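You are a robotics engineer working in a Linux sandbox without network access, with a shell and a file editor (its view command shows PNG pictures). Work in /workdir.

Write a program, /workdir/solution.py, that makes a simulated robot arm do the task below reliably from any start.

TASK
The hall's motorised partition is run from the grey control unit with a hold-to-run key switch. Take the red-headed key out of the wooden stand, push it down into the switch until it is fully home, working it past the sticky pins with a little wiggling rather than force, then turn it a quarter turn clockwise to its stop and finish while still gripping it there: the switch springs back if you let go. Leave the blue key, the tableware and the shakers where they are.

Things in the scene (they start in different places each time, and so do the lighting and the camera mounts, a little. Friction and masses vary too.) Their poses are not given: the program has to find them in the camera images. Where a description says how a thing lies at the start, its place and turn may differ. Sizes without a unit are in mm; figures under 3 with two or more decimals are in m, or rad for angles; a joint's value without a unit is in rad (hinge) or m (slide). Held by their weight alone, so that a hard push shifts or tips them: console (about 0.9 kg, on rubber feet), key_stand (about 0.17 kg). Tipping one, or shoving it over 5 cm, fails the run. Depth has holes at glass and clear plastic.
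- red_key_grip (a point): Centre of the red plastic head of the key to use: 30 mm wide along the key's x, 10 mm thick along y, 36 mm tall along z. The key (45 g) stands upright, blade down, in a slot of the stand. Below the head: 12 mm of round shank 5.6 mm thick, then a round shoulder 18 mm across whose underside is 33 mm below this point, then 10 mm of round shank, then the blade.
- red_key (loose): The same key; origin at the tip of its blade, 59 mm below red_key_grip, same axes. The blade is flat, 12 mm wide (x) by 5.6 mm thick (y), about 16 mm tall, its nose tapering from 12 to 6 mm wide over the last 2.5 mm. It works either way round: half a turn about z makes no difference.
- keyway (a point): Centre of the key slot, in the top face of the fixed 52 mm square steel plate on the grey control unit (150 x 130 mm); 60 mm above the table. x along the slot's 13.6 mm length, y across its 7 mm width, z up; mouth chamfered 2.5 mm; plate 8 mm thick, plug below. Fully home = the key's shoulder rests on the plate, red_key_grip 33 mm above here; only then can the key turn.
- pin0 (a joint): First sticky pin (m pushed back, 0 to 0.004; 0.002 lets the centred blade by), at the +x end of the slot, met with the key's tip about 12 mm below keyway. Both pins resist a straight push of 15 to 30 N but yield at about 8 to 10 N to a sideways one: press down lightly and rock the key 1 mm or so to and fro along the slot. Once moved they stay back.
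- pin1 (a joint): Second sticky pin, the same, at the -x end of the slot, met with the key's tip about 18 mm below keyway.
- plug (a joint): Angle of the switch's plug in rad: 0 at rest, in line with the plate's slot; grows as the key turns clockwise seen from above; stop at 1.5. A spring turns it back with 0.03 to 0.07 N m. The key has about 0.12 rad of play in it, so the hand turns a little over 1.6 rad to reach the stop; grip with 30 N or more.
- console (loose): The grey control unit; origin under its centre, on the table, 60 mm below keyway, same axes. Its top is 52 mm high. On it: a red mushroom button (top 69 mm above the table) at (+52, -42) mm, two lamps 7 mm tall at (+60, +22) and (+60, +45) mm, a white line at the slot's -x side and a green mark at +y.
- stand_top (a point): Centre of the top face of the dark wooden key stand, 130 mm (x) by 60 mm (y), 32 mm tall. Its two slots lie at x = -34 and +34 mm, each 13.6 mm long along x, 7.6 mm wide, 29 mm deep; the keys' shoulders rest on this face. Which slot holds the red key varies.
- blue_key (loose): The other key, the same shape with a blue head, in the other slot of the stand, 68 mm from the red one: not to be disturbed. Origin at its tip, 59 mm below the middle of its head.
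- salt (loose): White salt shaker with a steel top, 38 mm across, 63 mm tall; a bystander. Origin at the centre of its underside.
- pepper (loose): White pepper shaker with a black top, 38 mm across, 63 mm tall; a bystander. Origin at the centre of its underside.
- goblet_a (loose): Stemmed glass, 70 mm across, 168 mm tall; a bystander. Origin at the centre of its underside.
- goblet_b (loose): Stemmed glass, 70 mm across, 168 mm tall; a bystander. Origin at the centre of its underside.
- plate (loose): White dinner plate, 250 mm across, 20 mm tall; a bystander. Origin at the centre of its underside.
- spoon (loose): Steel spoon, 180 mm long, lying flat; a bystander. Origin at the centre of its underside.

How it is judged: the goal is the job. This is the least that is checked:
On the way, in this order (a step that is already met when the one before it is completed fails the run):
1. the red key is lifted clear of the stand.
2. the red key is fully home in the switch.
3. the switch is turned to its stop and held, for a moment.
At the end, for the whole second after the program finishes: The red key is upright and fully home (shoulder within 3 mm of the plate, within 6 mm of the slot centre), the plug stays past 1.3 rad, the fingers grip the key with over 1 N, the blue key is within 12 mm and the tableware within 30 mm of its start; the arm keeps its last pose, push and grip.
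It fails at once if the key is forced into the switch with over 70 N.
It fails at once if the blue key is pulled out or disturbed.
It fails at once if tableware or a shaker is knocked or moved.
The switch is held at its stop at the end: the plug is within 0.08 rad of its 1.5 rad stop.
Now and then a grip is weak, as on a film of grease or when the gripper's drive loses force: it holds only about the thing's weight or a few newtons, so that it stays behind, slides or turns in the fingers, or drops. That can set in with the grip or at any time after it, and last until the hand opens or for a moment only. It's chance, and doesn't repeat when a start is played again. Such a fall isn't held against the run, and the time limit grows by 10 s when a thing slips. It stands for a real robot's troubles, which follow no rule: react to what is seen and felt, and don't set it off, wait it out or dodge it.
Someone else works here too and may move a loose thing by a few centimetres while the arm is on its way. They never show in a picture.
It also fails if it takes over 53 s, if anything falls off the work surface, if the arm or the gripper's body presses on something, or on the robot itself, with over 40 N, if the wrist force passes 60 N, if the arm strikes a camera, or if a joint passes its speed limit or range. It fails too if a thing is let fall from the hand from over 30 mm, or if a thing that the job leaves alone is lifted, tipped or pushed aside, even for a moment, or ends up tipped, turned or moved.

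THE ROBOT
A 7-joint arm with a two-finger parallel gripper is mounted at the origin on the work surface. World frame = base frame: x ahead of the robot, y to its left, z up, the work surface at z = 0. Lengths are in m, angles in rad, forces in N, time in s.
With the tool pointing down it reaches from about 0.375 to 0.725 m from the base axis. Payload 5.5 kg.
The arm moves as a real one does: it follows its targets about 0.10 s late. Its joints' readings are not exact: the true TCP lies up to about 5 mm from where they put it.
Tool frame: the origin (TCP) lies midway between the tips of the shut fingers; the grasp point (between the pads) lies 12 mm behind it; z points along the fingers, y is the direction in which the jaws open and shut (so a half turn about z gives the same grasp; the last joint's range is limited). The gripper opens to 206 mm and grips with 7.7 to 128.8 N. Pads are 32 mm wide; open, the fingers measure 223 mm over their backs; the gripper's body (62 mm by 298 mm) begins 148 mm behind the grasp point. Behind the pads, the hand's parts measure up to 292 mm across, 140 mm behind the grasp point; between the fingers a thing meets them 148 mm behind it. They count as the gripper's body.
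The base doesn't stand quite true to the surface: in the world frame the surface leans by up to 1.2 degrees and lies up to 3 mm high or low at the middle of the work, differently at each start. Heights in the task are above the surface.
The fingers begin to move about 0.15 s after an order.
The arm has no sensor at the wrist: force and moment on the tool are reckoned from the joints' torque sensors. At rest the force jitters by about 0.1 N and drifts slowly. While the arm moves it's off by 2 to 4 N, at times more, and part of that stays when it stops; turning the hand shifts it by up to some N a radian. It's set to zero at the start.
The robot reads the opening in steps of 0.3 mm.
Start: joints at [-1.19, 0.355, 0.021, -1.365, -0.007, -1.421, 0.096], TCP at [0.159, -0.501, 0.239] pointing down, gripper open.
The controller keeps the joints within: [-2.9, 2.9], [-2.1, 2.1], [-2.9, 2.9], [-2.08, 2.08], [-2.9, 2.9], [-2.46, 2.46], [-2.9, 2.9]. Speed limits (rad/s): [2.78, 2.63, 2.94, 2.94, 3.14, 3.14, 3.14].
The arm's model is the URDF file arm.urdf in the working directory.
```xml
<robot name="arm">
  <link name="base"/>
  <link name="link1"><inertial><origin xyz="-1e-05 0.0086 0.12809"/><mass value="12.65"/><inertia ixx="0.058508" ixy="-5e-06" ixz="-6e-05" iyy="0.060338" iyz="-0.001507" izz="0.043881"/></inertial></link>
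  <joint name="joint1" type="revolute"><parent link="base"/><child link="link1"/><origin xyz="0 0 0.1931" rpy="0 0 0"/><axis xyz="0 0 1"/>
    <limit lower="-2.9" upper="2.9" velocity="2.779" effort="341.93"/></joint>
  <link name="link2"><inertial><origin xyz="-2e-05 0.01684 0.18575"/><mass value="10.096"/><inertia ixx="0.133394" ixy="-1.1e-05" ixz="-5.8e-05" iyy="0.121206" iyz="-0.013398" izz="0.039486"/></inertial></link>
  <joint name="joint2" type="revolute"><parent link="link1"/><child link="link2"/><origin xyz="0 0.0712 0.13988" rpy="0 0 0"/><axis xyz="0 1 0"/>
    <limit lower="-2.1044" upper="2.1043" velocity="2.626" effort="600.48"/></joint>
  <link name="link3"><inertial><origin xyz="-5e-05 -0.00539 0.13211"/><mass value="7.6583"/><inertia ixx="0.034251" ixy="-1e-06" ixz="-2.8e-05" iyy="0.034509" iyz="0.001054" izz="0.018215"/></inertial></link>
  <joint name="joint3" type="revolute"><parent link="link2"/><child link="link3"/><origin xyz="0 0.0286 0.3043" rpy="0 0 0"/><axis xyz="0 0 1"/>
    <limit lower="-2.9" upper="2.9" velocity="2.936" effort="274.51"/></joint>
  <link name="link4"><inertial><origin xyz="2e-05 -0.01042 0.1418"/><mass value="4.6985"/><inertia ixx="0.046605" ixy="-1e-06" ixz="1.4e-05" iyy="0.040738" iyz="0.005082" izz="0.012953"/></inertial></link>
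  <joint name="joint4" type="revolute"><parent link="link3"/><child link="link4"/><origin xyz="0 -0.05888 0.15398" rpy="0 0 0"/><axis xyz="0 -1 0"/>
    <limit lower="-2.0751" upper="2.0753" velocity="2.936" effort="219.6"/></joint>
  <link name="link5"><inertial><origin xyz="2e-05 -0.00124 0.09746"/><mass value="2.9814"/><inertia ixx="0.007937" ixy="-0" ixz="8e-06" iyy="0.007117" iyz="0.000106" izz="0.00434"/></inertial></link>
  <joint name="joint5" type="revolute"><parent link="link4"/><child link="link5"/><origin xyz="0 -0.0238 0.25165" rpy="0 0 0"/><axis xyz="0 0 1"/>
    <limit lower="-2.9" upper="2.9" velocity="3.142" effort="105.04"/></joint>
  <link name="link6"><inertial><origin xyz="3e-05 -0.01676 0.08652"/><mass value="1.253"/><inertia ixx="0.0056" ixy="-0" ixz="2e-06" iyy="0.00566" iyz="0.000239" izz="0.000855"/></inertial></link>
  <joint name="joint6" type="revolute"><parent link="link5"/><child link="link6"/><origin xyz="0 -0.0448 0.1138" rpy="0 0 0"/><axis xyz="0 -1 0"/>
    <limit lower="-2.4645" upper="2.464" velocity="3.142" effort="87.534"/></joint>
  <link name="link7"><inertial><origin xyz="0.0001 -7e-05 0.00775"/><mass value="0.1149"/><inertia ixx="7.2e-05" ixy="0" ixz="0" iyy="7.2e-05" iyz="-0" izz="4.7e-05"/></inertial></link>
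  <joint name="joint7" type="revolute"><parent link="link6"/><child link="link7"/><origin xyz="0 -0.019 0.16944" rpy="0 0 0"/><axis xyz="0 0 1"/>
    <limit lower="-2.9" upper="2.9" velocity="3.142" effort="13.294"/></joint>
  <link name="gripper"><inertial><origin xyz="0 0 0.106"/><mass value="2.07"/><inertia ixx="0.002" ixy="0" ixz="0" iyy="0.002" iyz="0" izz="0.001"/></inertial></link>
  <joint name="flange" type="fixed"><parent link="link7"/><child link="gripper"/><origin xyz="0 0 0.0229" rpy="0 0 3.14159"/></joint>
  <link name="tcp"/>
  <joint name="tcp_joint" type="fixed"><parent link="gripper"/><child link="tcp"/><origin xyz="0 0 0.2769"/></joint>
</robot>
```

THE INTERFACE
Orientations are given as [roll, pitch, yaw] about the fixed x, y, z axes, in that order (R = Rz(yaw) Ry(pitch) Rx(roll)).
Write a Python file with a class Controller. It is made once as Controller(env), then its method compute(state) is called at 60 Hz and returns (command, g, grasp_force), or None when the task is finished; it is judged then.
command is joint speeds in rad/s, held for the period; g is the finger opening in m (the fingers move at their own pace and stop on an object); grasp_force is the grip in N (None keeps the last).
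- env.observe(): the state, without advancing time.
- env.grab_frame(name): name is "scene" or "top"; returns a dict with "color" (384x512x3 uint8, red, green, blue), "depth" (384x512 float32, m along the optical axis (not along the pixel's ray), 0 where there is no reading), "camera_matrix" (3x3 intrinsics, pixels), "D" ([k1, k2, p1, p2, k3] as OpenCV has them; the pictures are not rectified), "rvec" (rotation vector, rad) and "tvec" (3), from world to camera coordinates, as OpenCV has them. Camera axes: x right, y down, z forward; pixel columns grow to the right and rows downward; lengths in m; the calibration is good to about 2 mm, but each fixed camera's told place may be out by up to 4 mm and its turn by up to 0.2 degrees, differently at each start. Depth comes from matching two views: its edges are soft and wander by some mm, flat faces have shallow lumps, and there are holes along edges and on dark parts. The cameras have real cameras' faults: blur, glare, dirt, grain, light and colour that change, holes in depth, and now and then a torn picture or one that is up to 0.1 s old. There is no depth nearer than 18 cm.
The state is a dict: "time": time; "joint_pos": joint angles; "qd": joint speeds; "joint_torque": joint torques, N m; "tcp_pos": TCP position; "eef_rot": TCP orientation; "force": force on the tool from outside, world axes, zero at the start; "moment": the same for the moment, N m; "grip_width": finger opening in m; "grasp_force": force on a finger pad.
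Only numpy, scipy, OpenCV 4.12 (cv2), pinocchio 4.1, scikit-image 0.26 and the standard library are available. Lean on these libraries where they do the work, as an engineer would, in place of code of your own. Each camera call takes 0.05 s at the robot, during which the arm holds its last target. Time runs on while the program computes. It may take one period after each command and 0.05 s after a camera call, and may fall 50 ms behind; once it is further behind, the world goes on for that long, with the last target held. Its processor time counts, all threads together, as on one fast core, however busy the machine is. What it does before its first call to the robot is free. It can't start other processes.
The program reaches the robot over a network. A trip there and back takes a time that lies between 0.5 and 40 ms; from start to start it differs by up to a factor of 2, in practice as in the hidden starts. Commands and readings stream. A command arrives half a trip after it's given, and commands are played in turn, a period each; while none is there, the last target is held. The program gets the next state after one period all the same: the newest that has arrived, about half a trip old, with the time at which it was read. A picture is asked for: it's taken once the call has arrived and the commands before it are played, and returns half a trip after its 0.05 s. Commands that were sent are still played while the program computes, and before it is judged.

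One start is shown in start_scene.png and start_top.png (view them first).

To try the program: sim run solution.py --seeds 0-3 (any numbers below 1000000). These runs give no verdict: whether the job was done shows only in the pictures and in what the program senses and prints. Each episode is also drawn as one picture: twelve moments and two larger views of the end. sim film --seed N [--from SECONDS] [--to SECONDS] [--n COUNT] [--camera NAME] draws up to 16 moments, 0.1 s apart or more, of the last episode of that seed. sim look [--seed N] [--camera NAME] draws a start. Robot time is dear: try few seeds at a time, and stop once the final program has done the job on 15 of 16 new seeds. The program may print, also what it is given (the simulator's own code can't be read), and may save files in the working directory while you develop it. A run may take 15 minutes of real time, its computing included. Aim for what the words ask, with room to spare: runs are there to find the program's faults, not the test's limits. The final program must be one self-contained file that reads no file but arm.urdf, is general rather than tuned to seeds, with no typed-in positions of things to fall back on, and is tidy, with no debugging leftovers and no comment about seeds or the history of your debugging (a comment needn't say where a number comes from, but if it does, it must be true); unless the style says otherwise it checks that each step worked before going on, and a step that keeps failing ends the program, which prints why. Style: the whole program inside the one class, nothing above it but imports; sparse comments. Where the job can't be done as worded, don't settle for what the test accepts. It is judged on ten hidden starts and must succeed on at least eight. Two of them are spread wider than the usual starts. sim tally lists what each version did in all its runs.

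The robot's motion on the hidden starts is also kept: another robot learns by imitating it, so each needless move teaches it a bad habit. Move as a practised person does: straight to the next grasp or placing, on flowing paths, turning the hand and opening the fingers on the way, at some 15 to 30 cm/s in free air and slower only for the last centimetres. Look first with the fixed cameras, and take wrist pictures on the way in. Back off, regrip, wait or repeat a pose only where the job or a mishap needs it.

View /workdir/start_scene.png

View /workdir/start_top.png

```bash
cd /workdir; ls -la; sim --help; sim run --help; sim look --help; sim film --help; nproc; python -V
```

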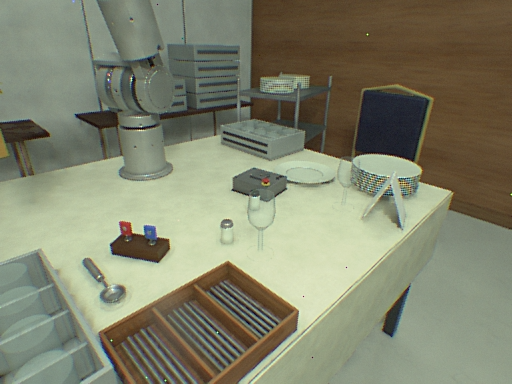

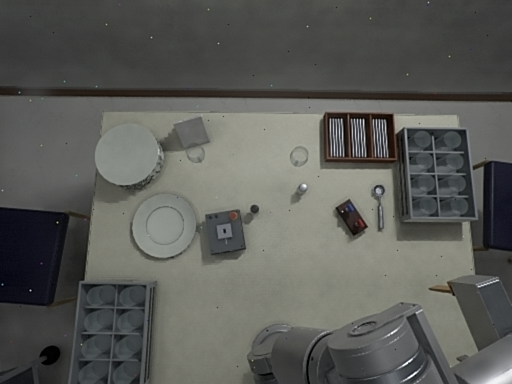

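```text
total 536
drwxr-xr-x  3 agent agent   4096 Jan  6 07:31 .
drwxr-xr-x 23 root  root    4096 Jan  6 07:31 ..
-rw-r--r--  1 agent agent   3490 Jan  1  1970 arm.urdf
drwxr-xr-x  2 agent agent   4096 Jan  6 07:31 pics
-rw-r--r--  1 agent agent 297647 Jan  1  1970 start_scene.png
-rw-r--r--  1 agent agent 231044 Jan  1  1970 start_top.png
usage: sim [-h] {run,look,film,tally} ...

positional arguments:
  {run,look,film,tally}

options:
  -h, --help            show this help message and exit
usage: sim run [-h] [--seeds SEEDS] [--film] program

positional arguments:
  program

options:
  -h, --help     show this help message and exit
  --seeds SEEDS
  --film
usage: sim look [-h] [--seed SEED] [--camera CAMERA]

options:
  -h, --help       show this help message and exit
  --seed SEED
  --camera CAMERA
usage: sim film [-h] [--seed SEED] [--from START] [--to STOP] [--n N]
                [--camera CAMERA]

options:
  -h, --help       show this help message and exit
  --seed SEED
  --from START
  --to STOP
  --n N
  --camera CAMERA
4
Python 3.13.15
```

```bash
cd /workdir; mkdir -p dev data; cat > dev/grab.py <<'E'
import numpy as np, pickle, time, os
class Controller:
    def __init__(s, env):
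        s.env=env
        fr={'scene':[], 'top':[]}
        for i in range(6):
            for n in fr: fr[n].append(env.grab_frame(n))
        st=env.observe()
        print(st)
        for n in fr:
            f=fr[n][0]; print(n,{k:v for k,v in f.items() if k not in('color','depth')})
        print([a for a in dir(env) if not a.startswith('_')])
        pickle.dump((fr,st),open('data/g_%d.pkl'%time.time_ns(),'wb'))
    def compute(s,st): return None
E
sim run dev/grab.py --seeds 0-0; ls data pics
```

```text
seed 0: ran (2.07 s)
  peaks (forces smoothed over 0.04 s; joint_speed as a share of its limit): {'wrist_N': 0.05, 'joint_speed': 0.0}
  printed:
    {'time': 0.7583, 'joint_pos': array([-1.18950361,  0.35516974,  0.0212498 , -1.36593858, -0.00733653,
           -1.42150331,  0.09550326]), 'qd': array([-5.35717392e-05,  8.43287144e-04, -4.94583052e-04,  1.33249069e-04,
           -2.46479750e-04,  4.08169846e-04, -6.21789017e-04]), 'joint_torque': array([-3.93101273e-01, -7.69651168e+01, -3.55092818e+00,  2.89646676e+01,
           -2.16514214e+00,  1.14474852e-01,  6.27287341e-03]), 'tcp_pos': array([ 0.15849055, -0.50010322,  0.23810143]), 'eef_rot': array([-3.14154780e+00,  9.49846356e-04, -1.26398480e+00]), 'force': array([-0.01588067, -0.00296492,  0.02324665]), 'moment': array([-0.00736555,  0.00329708, -0.00402387]), 'grasp_force': 0.0, 'grip_width': 0.20559}
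    scene {'camera_matrix': array([[313.168,   0.   , 257.476],
           [  0.   , 312.816, 193.404],
           [  0.   ,   0.   ,   1.   ]]), 'D': array([-0.05175,  0.06278,  0.00049,  0.00097, -0.02126]), 'rvec': array([ 1.91931887,  0.75611269, -0.45636197]), 'tvec': array([-0.48509434, -0.09090153,  1.29881501])}
    top {'camera_matrix': array([[341.14133333,   0.        , 255.5       ],
           [  0.        , 341.14133333, 191.5       ],
           [  0.        ,   0.        ,   1.        ]]), 'D': array([-0.05,  0.06,  0.  ,  0.  ,  0.  ]), 'rvec': array([ 2.11188104, -2.12624486,  0.18949265]), 'tvec': array([0.08028354, 0.5878583 , 1.24041903])}
    ['Unreachable', 'grab_frame', 'observe']
1 run
data:
g_1799220743701188368.pkl

pics:
```

```bash
cd /workdir; sim run dev/grab.py --seeds 1-11 | grep -E "seed|rvec" | cut -c1-200; ls data pics; sim tally
```

```text
seed 1: ran (2.06 s)
           [  0.   ,   0.   ,   1.   ]]), 'D': array([-0.05175,  0.06278,  0.00049,  0.00097, -0.02126]), 'rvec': array([ 1.88922946,  0.71537781, -0.47243154]), 'tvec': array([-0.4952854 , -0.0694202
           [  0.        ,   0.        ,   1.        ]]), 'D': array([-0.05,  0.06,  0.  ,  0.  ,  0.  ]), 'rvec': array([ 2.10631789, -2.1491807 ,  0.18959774]), 'tvec': array([0.10176197, 0.58621212,
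seed 2: ran (2.01 s)
           [  0.   ,   0.   ,   1.   ]]), 'D': array([-0.05175,  0.06278,  0.00049,  0.00097, -0.02126]), 'rvec': array([ 1.92090606,  0.75245197, -0.48340691]), 'tvec': array([-0.4795651 , -0.0969637
           [  0.        ,   0.        ,   1.        ]]), 'D': array([-0.05,  0.06,  0.  ,  0.  ,  0.  ]), 'rvec': array([ 2.14091917, -2.10738076,  0.21763215]), 'tvec': array([0.06829649, 0.59162751,
seed 3: ran (2.07 s)
           [  0.   ,   0.   ,   1.   ]]), 'D': array([-0.05175,  0.06278,  0.00049,  0.00097, -0.02126]), 'rvec': array([ 1.92781923,  0.76771663, -0.4520946 ]), 'tvec': array([-0.48103797, -0.1155761
           [  0.        ,   0.        ,   1.        ]]), 'D': array([-0.05,  0.06,  0.  ,  0.  ,  0.  ]), 'rvec': array([ 2.14235637, -2.09537166,  0.18098635]), 'tvec': array([0.09097369, 0.56998147,
seed 4: ran (2.1 s)
           [  0.   ,   0.   ,   1.   ]]), 'D': array([-0.05175,  0.06278,  0.00049,  0.00097, -0.02126]), 'rvec': array([ 1.90176632,  0.74585432, -0.50426668]), 'tvec': array([-0.48099446, -0.0563342
           [  0.        ,   0.        ,   1.        ]]), 'D': array([-0.05,  0.06,  0.  ,  0.  ,  0.  ]), 'rvec': array([ 2.13369583, -2.1076913 ,  0.18642129]), 'tvec': array([0.08818909, 0.59222099,
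seed 5: ran (2.05 s)
           [  0.   ,   0.   ,   1.   ]]), 'D': array([-0.05175,  0.06278,  0.00049,  0.00097, -0.02126]), 'rvec': array([ 1.88924144,  0.74950375, -0.43811813]), 'tvec': array([-0.49853369, -0.0893272
           [  0.        ,   0.        ,   1.        ]]), 'D': array([-0.05,  0.06,  0.  ,  0.  ,  0.  ]), 'rvec': array([ 2.10883093, -2.14056267,  0.19376874]), 'tvec': array([0.08822505, 0.57805491,
seed 6: ran (2.03 s)
           [  0.   ,   0.   ,   1.   ]]), 'D': array([-0.05175,  0.06278,  0.00049,  0.00097, -0.02126]), 'rvec': array([ 1.91007447,  0.73136298, -0.46964764]), 'tvec': array([-0.49388286, -0.0713380
           [  0.        ,   0.        ,   1.        ]]), 'D': array([-0.05,  0.06,  0.  ,  0.  ,  0.  ]), 'rvec': array([ 2.15062448, -2.12545893,  0.16783376]), 'tvec': array([0.0679458 , 0.59599098,
seed 7: ran (2.05 s)
           [  0.   ,   0.   ,   1.   ]]), 'D': array([-0.05175,  0.06278,  0.00049,  0.00097, -0.02126]), 'rvec': array([ 1.90777849,  0.70680614, -0.46454561]), 'tvec': array([-0.49020127, -0.0771066
           [  0.        ,   0.        ,   1.        ]]), 'D': array([-0.05,  0.06,  0.  ,  0.  ,  0.  ]), 'rvec': array([ 2.12656865, -2.0719816 ,  0.18861045]), 'tvec': array([0.08484422, 0.58523865,
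seed 8: ran (2.05 s)
           [  0.   ,   0.   ,   1.   ]]), 'D': array([-0.05175,  0.06278,  0.00049,  0.00097, -0.02126]), 'rvec': array([ 1.87516554,  0.75328939, -0.5185555 ]), 'tvec': array([-0.46117946, -0.0632354
           [  0.        ,   0.        ,   1.        ]]), 'D': array([-0.05,  0.06,  0.  ,  0.  ,  0.  ]), 'rvec': array([ 2.17446177, -2.11893837,  0.20579856]), 'tvec': array([0.05598939, 0.59017855,
seed 9: ran (2.07 s)
           [  0.   ,   0.   ,   1.   ]]), 'D': array([-0.05175,  0.06278,  0.00049,  0.00097, -0.02126]), 'rvec': array([ 1.89350106,  0.72328512, -0.48103879]), 'tvec': array([-0.5070938 , -0.0544010
           [  0.        ,   0.        ,   1.        ]]), 'D': array([-0.05,  0.06,  0.  ,  0.  ,  0.  ]), 'rvec': array([ 2.10334668, -2.15727848,  0.20348323]), 'tvec': array([0.09869277, 0.59395047,
seed 10: ran (2.02 s)
           [  0.   ,   0.   ,   1.   ]]), 'D': array([-0.05175,  0.06278,  0.00049,  0.00097, -0.02126]), 'rvec': array([ 1.92196335,  0.72661207, -0.45709736]), 'tvec': array([-0.51480421, -0.0921035
           [  0.        ,   0.        ,   1.        ]]), 'D': array([-0.05,  0.06,  0.  ,  0.  ,  0.  ]), 'rvec': array([ 2.17670208, -2.12324458,  0.15024413]), 'tvec': array([0.05857516, 0.57166317,
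seed 11: ran (2.07 s)
           [  0.   ,   0.   ,   1.   ]]), 'D': array([-0.05175,  0.06278,  0.00049,  0.00097, -0.02126]), 'rvec': array([ 1.92791322,  0.7752582 , -0.47237893]), 'tvec': array([-0.46865784, -0.0989853
           [  0.        ,   0.        ,   1.        ]]), 'D': array([-0.05,  0.06,  0.  ,  0.  ,  0.  ]), 'rvec': array([ 2.10886728, -2.12354637,  0.20012116]), 'tvec': array([0.10296908, 0.58316452,
data:
g_1799220743701188368.pkl
g_1799220755925465622.pkl
g_1799220755990348818.pkl
g_1799220756021153160.pkl
g_1799220756372800682.pkl
g_1799220764285568461.pkl
g_1799220764713200907.pkl
g_1799220764725569176.pkl
g_1799220764789008031.pkl
g_1799220771938253785.pkl
g_1799220772327942824.pkl
g_1799220772360821537.pkl

pics:
version 1, dev/grab.py: 12 runs, on seeds 0-11; peak wrist force 0 N, highest fall 0 mm, largest shift of a thing to be left alone 0 mm
The program as it stands hasn't run.
```

```bash
cd /workdir; cat > dev/mont.py <<'E'
import numpy as np, pickle, glob, cv2
fs=sorted(glob.glob('data/g_*.pkl'))
for n in ('top','scene'):
    ims=[pickle.load(open(f,'rb'))[0][n][0]['color'][:,:,::-1] for f in fs]
    cv2.imwrite(f'pics/m_{n}.png',np.vstack([np.hstack(ims[i*3:i*3+3]) for i in range(4)]))
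E
python dev/mont.py
```

View /workdir/pics/m_top.png

View /workdir/pics/m_scene.png

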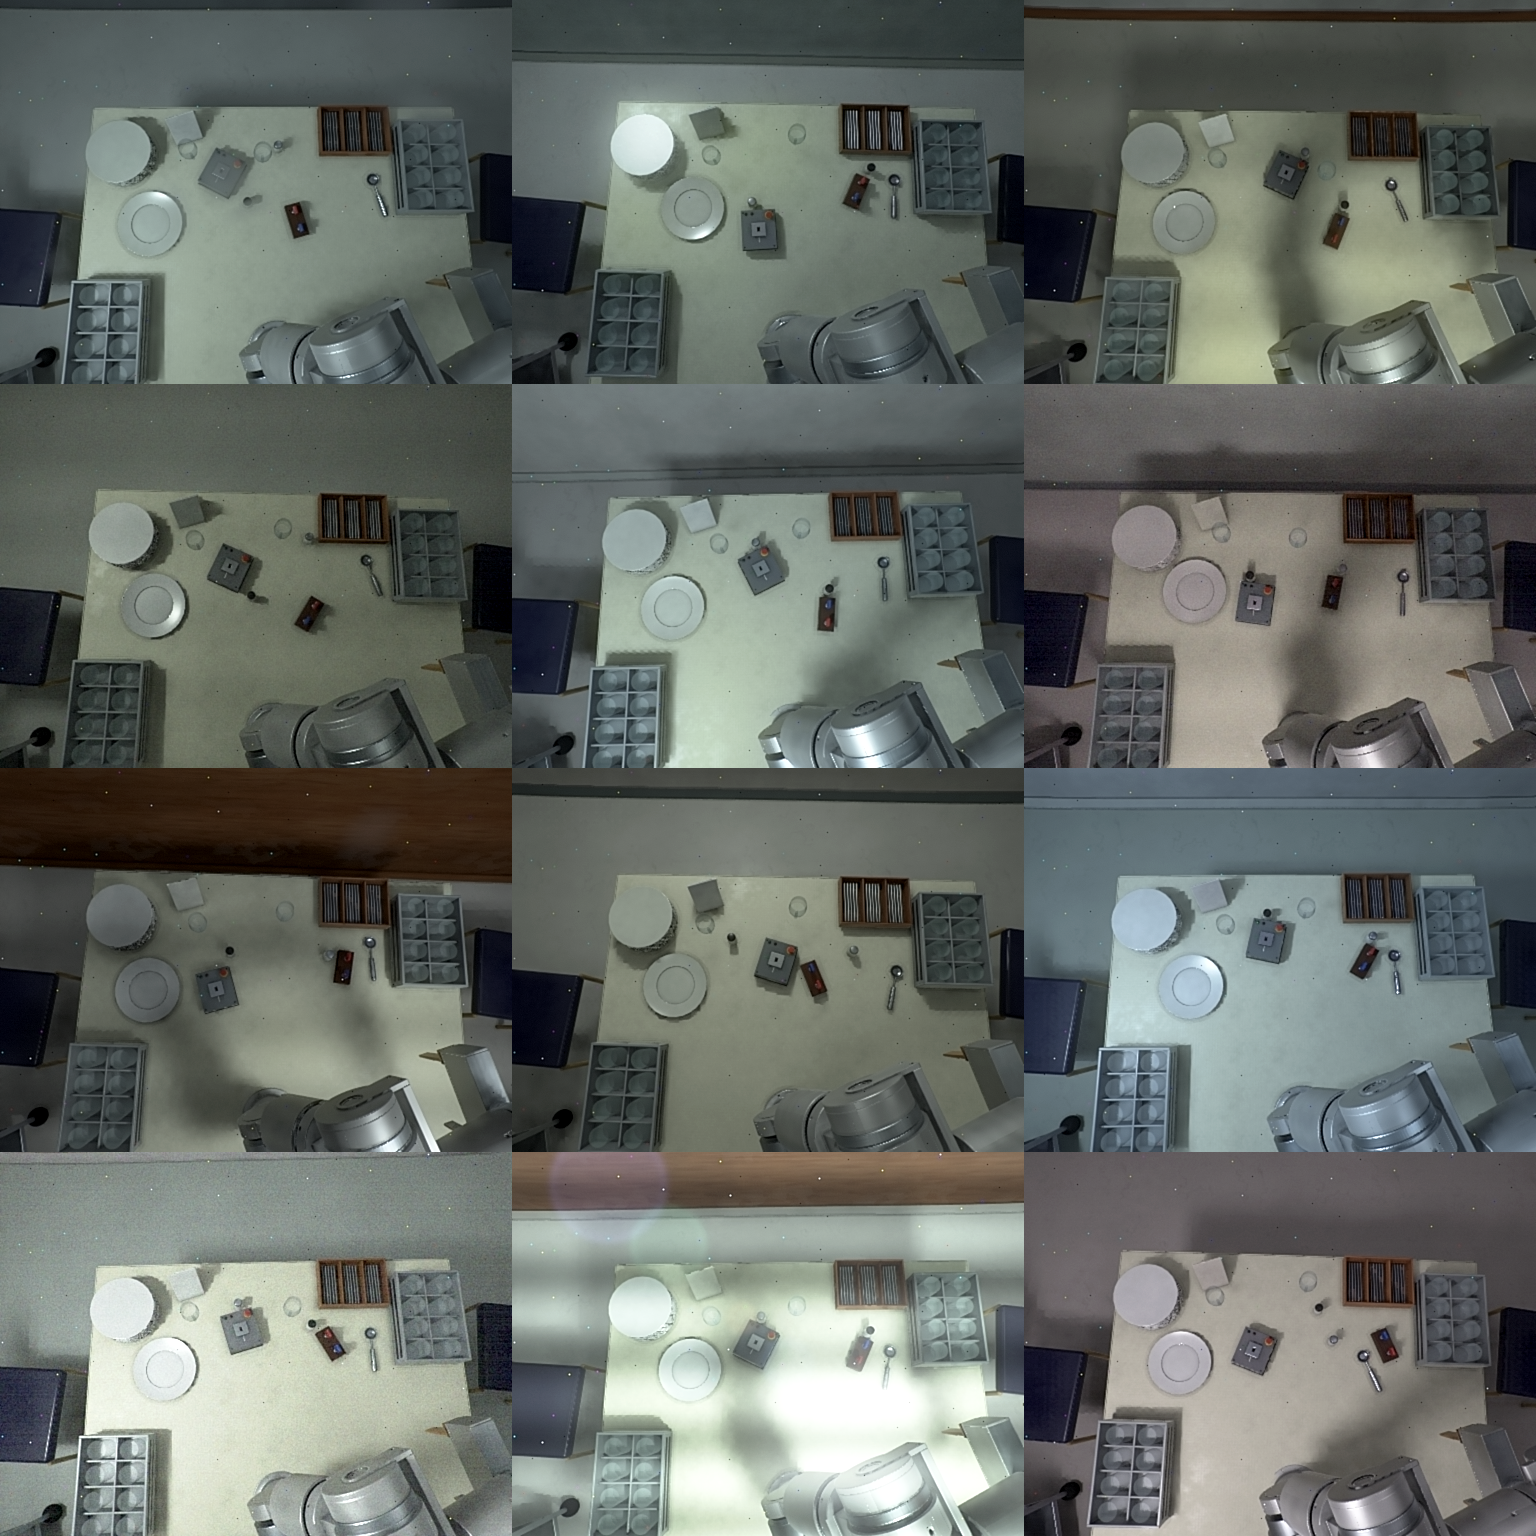

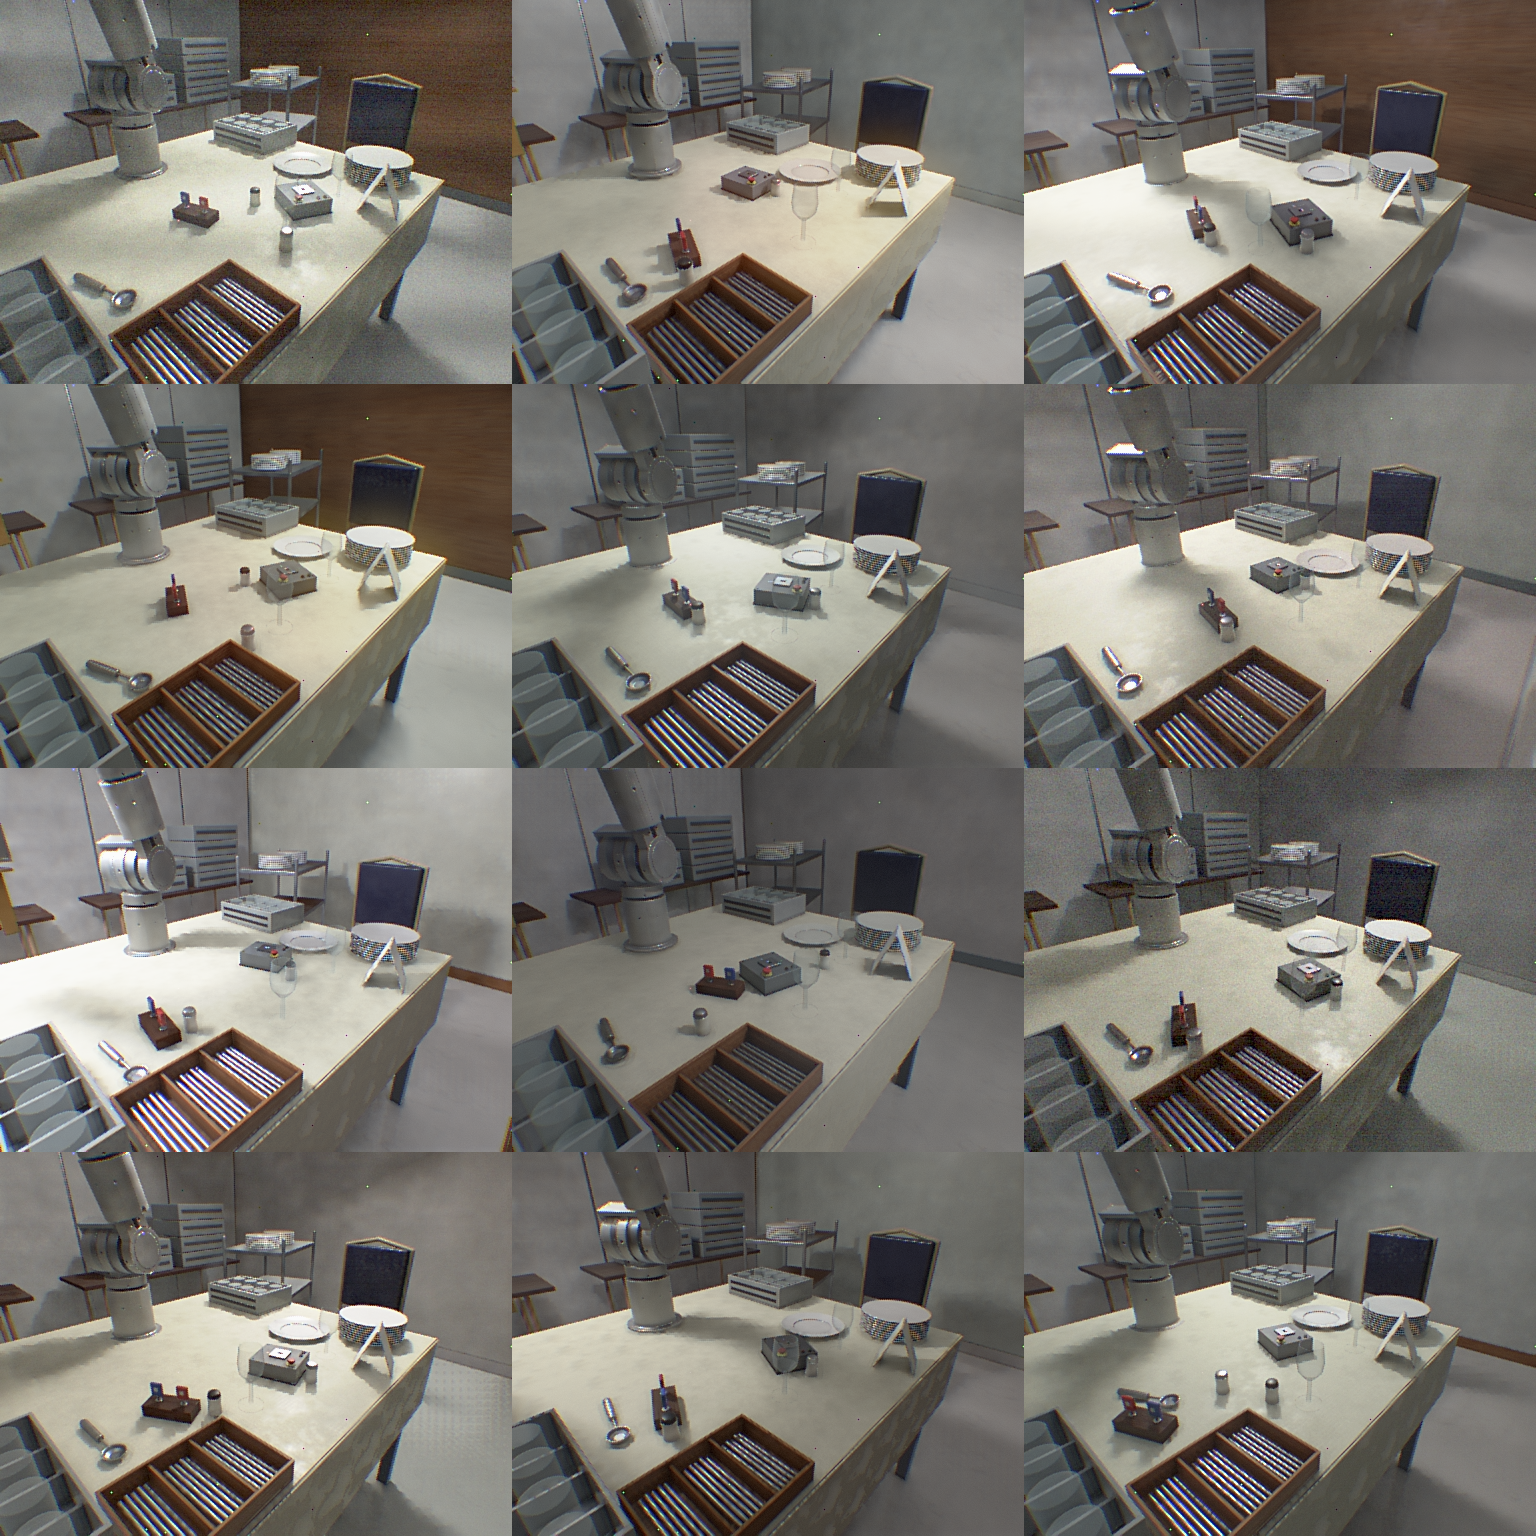

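```bash
cd /workdir; cat > dev/zoom.py <<'E'
import numpy as np, pickle, glob, cv2
fs=sorted(glob.glob('data/g_*.pkl'))
def cloud(f,d):
    u,v=np.meshgrid(np.arange(512),np.arange(384))
    n=cv2.undistortPoints(np.stack([u,v],-1).reshape(-1,1,2).astype(np.float32),f['camera_matrix'],f['D']).reshape(384,512,2)
    R=cv2.Rodrigues(f['rvec'])[0]
    return (np.dstack([n*d[...,None],d])-f['tvec'])@R
rows=[]
for i in (0,7,10):
    fr=pickle.load(open(fs[i],'rb'))[0]
    for n in('top',):
        f=fr[n][0]; R=cv2.Rodrigues(f['rvec'])[0]; print(n,-R.T@f['tvec'])
        c=np.mean([x['color'] for x in fr[n]],0).astype(np.uint8)[120:250,180:390,::-1]
        z=cloud(f,f['depth'])[...,2]
        zz=cv2.applyColorMap(np.clip((z+.02)/.12*255,0,255).astype(np.uint8),cv2.COLORMAP_TURBO); zz[f['depth']==0]=0
        rows.append(cv2.resize(np.hstack([c,zz[120:250,180:390]]),None,fx=4,fy=4,interpolation=cv2.INTER_NEAREST))
cv2.imwrite('pics/z.png',np.vstack(rows))
rows=[]
for i in (0,7,10):
    fr=pickle.load(open(fs[i],'rb'))[0]
    for n in('scene',):
        f=fr[n][0]; R=cv2.Rodrigues(f['rvec'])[0]; print(n,-R.T@f['tvec'])
        c=np.mean([x['color'] for x in fr[n]],0).astype(np.uint8)[160:290,130:340,::-1]
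        z=cloud(f,f['depth'])[...,2]
        zz=cv2.applyColorMap(np.clip((z+.02)/.12*255,0,255).astype(np.uint8),cv2.COLORMAP_TURBO); zz[f['depth']==0]=0
        rows.append(cv2.resize(np.hstack([c,zz[160:290,130:340]]),None,fx=4,fy=4,interpolation=cv2.INTER_NEAREST))
cv2.imwrite('pics/z2.png',np.vstack(rows))
E
python dev/zoom.py
```

View /workdir/pics/z.png

View /workdir/pics/z2.png

```text
top [0.34694851 0.0654683  1.3289104 ]
top [0.31627754 0.06007897 1.33119891]
top [0.32793078 0.09152797 1.35410979]
scene [ 1.16911741 -0.55903783  0.50113995]
scene [ 1.1593384  -0.57983112  0.46414455]
scene [ 1.16019209 -0.53428996  0.49834404]
```

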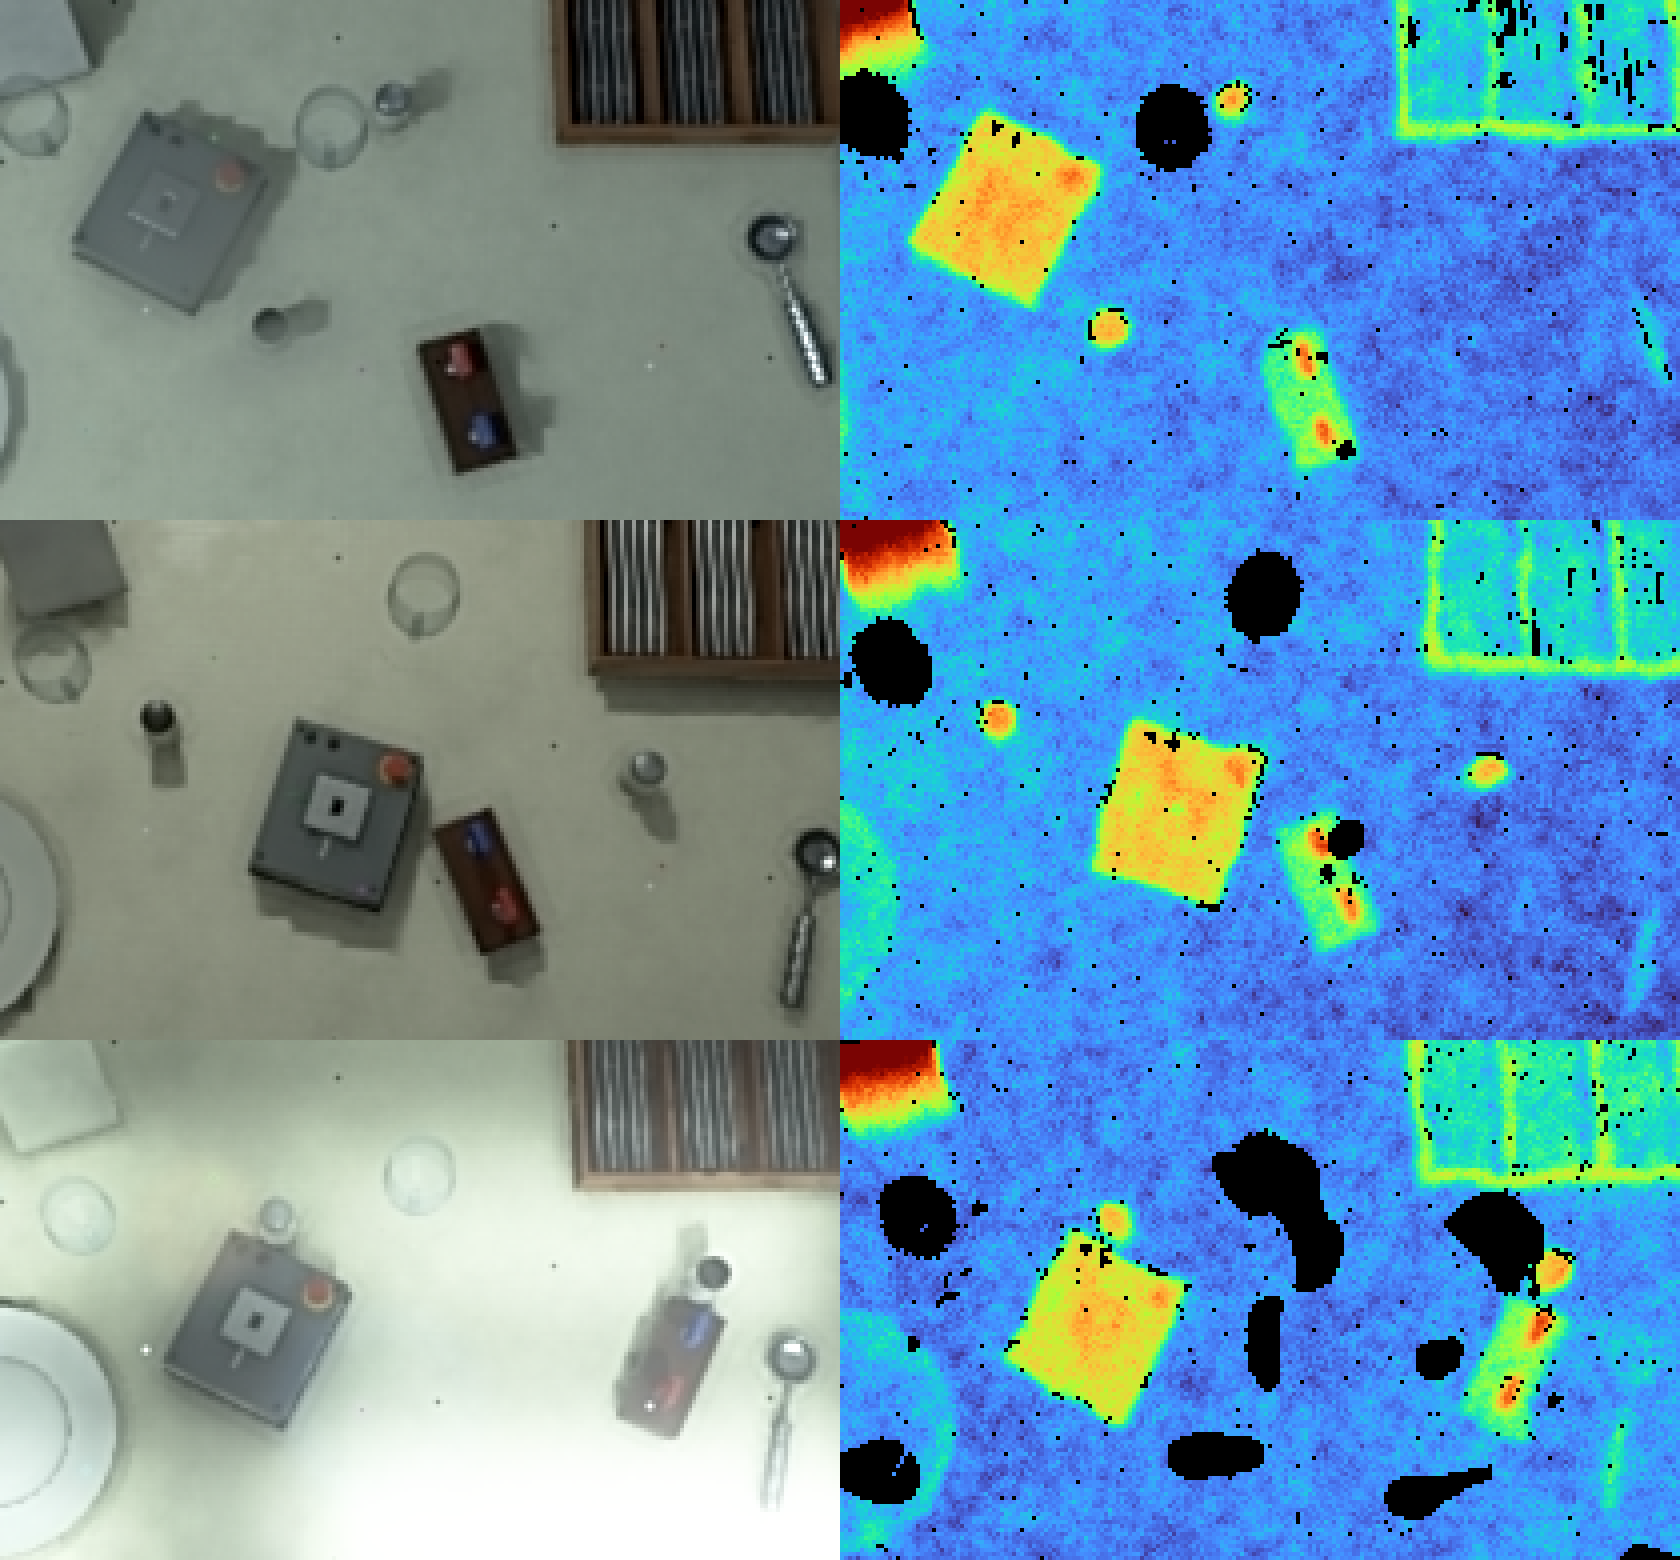

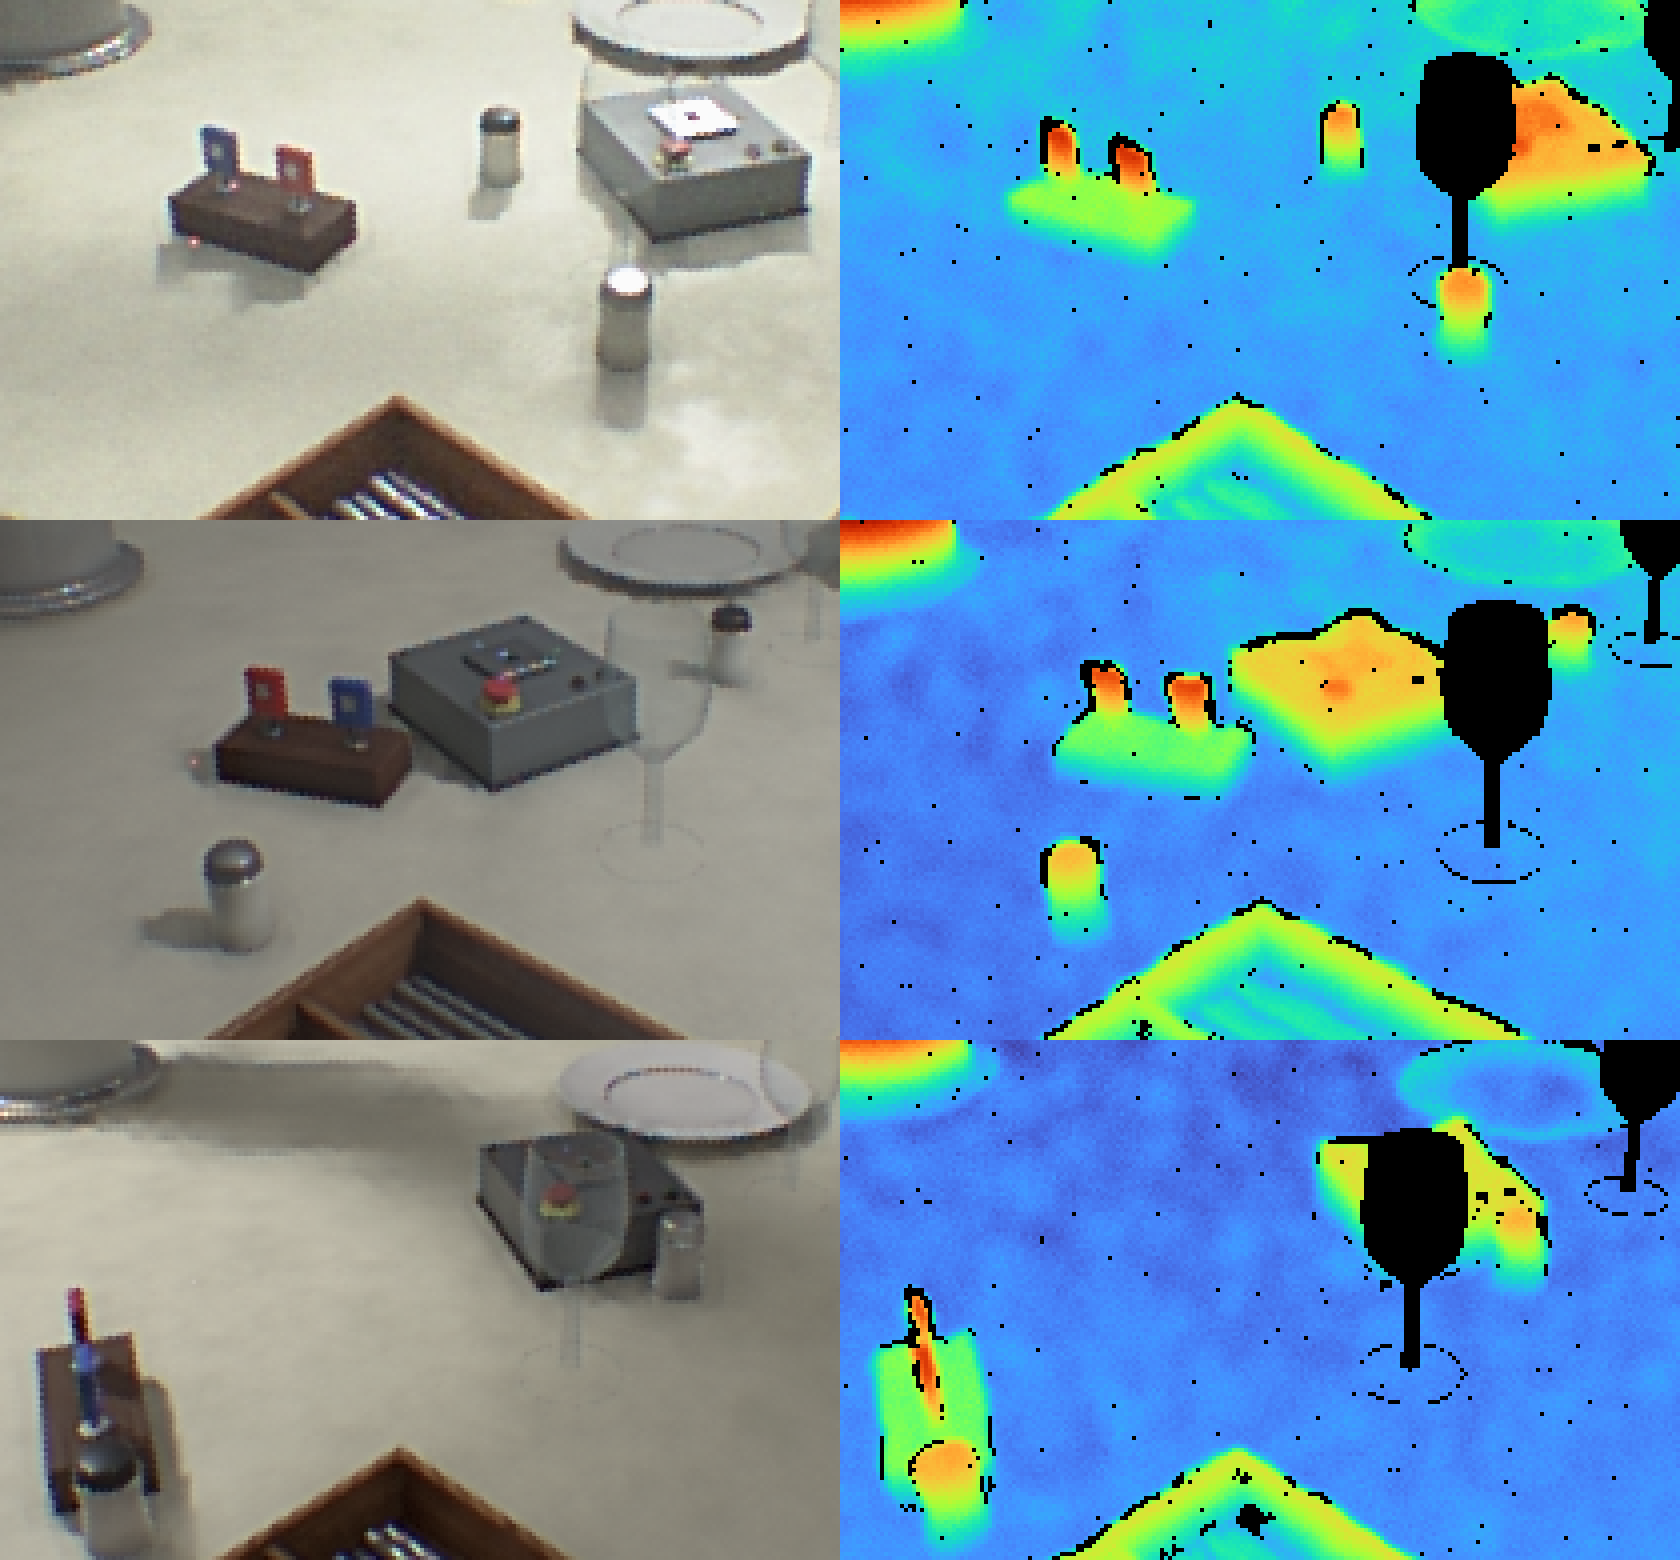

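```bash
cd /workdir; cat > dev/per.py <<'E'
import numpy as np, pickle, glob, cv2, time
from scipy import ndimage
u,v=np.meshgrid(np.arange(512),np.arange(384))
_r={}
def cloud(f,d=None):
    d=f['depth'] if d is None else d
    k=f['camera_matrix'].tobytes()
    if k not in _r:
        n=cv2.undistortPoints(np.stack([u,v],-1).reshape(-1,1,2).astype(np.float32),f['camera_matrix'],f['D']).reshape(384,512,2)
        _r[k]=np.dstack([n,np.ones((384,512))])
    R=cv2.Rodrigues(f['rvec'])[0]
    return (_r[k]*d[...,None]-f['tvec'])@R
def plane(f):
    P=cloud(f)[f['depth']>0]
    P=P[(P[:,0]>.25)&(P[:,0]<.8)&(abs(P[:,1])<.45)&(abs(P[:,2])<.03)]
    A=np.c_[P[:,0]-.55,P[:,1],np.ones(len(P))]; w=np.ones(len(P),bool)
    for t in(.012,.008,.006,.006):
        c=np.linalg.lstsq(A[w],P[w,2],rcond=None)[0]; w=abs(A@c-P[:,2])<t
    return c,np.std((A@c-P[:,2])[w])
if __name__=='__main__':
    np.set_printoptions(precision=1,suppress=True)
    for fn in sorted(glob.glob('data/g_*.pkl')):
        fr=pickle.load(open(fn,'rb'))[0]
        print(*[(n,plane(fr[n][i])[0]*1000,round(plane(fr[n][i])[1]*1000,1)) for n in fr for i in(0,3)])
    fr=pickle.load(open(sorted(glob.glob('data/g_*.pkl'))[7],'rb'))[0]
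    rows=[]
    for n,sl in(('top',np.s_[160:240,230:330]),('scene',np.s_[175:255,175:275])):
        a=[];b=[]
        for f in fr[n][:4]:
            z=cloud(f)[...,2]
            zz=cv2.applyColorMap(np.clip((z+.02)/.12*255,0,255).astype(np.uint8),cv2.COLORMAP_TURBO); zz[f['depth']==0]=0
            a.append(f['color'][sl][...,::-1]);b.append(zz[sl])
        rows+=[np.hstack(a),np.hstack(b)]
    cv2.imwrite('pics/z.png',cv2.resize(np.vstack(rows),None,fx=4,fy=4,interpolation=cv2.INTER_NEAREST))
E
python dev/per.py | sed 's/np.float64//g;s/array//g'
```

View /workdir/pics/z.png

```text
('scene', ([-2.8, 13.1,  7.4]), (1.9)) ('scene', ([-2.3, 12.9,  7.2]), (1.9)) ('top', ([-0.4, 13.9,  1.9]), (3.0)) ('top', ([-0.2, 13.2,  2. ]), (3.0))
('scene', ([20.9,  3.3, -5.9]), (2.0)) ('scene', ([21.9,  3.8, -5.9]), (2.0)) ('top', ([19.4,  3.8,  1.7]), (3.0)) ('top', ([20.7,  4.5,  1.6]), (3.0))
('scene', ([-11.3,  -2.7,   8.2]), (1.9)) ('scene', ([-12.1,  -3. ,   8.4]), (2.0)) ('top', ([-13.1,  -3.5,  -1.1]), (3.0)) ('top', ([-13.8,  -3.6,  -1.1]), (3.0))
('scene', ([ 6.5, 17.1, -0.5]), (2.0)) ('scene', ([ 6.2, 16.4, -0.7]), (2.0)) ('top', ([ 5. , 15.2, -4.2]), (3.0)) ('top', ([ 5.9, 13.3, -4.2]), (3.0))
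('scene', ([-15.1,   0. ,  -0.1]), (2.0)) ('scene', ([-15.2,   0.1,  -0.1]), (1.9)) ('top', ([-17.1,   3.3,  -2.1]), (3.0)) ('top', ([-16.4,   4.4,  -1.9]), (3.0))
('scene', ([-11.3,   3.7,   3.4]), (1.9)) ('scene', ([-11.9,   3.3,   3.2]), (1.9)) ('top', ([-13.2,   1.3,   1.9]), (3.0)) ('top', ([-13. ,   2.1,   1.9]), (3.0))
('scene', ([-4.4, -5.2, -2.5]), (2.0)) ('scene', ([-5. , -5.3, -2.4]), (2.0)) ('top', ([-4.2, -1.5,  3.4]), (3.0)) ('top', ([-4.4, -1. ,  3.5]), (3.0))
('scene', ([ 7. , 16.4,  2.7]), (1.9)) ('scene', ([ 6.5, 15.8,  2.7]), (1.9)) ('top', ([12. , 16.1,  1.7]), (3.0)) ('top', ([13.3, 16.1,  1.9]), (3.0))
('scene', ([ 0.2, 14.9, -1.9]), (2.0)) ('scene', ([-0.4, 15.4, -2. ]), (2.0)) ('top', ([-0.5, 18.2,  4.7]), (3.0)) ('top', ([-0.5, 18.7,  4.8]), (3.0))
('scene', ([-10.4,  -5.3,   1.7]), (2.0)) ('scene', ([-10. ,  -5.5,   1.9]), (2.1)) ('top', ([-11.6,  -7.4,   1.5]), (3.1)) ('top', ([-13.1,  -7. ,   1.4]), (3.0))
('scene', ([ 7.7, -8.1, -0.1]), (2.0)) ('scene', ([ 7.5, -7.4, -0.1]), (2.0)) ('top', ([ 5.7, -6.6,  1.2]), (3.1)) ('top', ([ 4.9, -6.2,  1.2]), (3.1))
('scene', ([-9.6,  7.8,  2.5]), (2.0)) ('scene', ([-10.7,   7.8,   2.6]), (2.0)) ('top', ([-13.9,  10.3,  10.3]), (3.0)) ('top', ([-14.7,  10.4,  10.3]), (3.0))
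```

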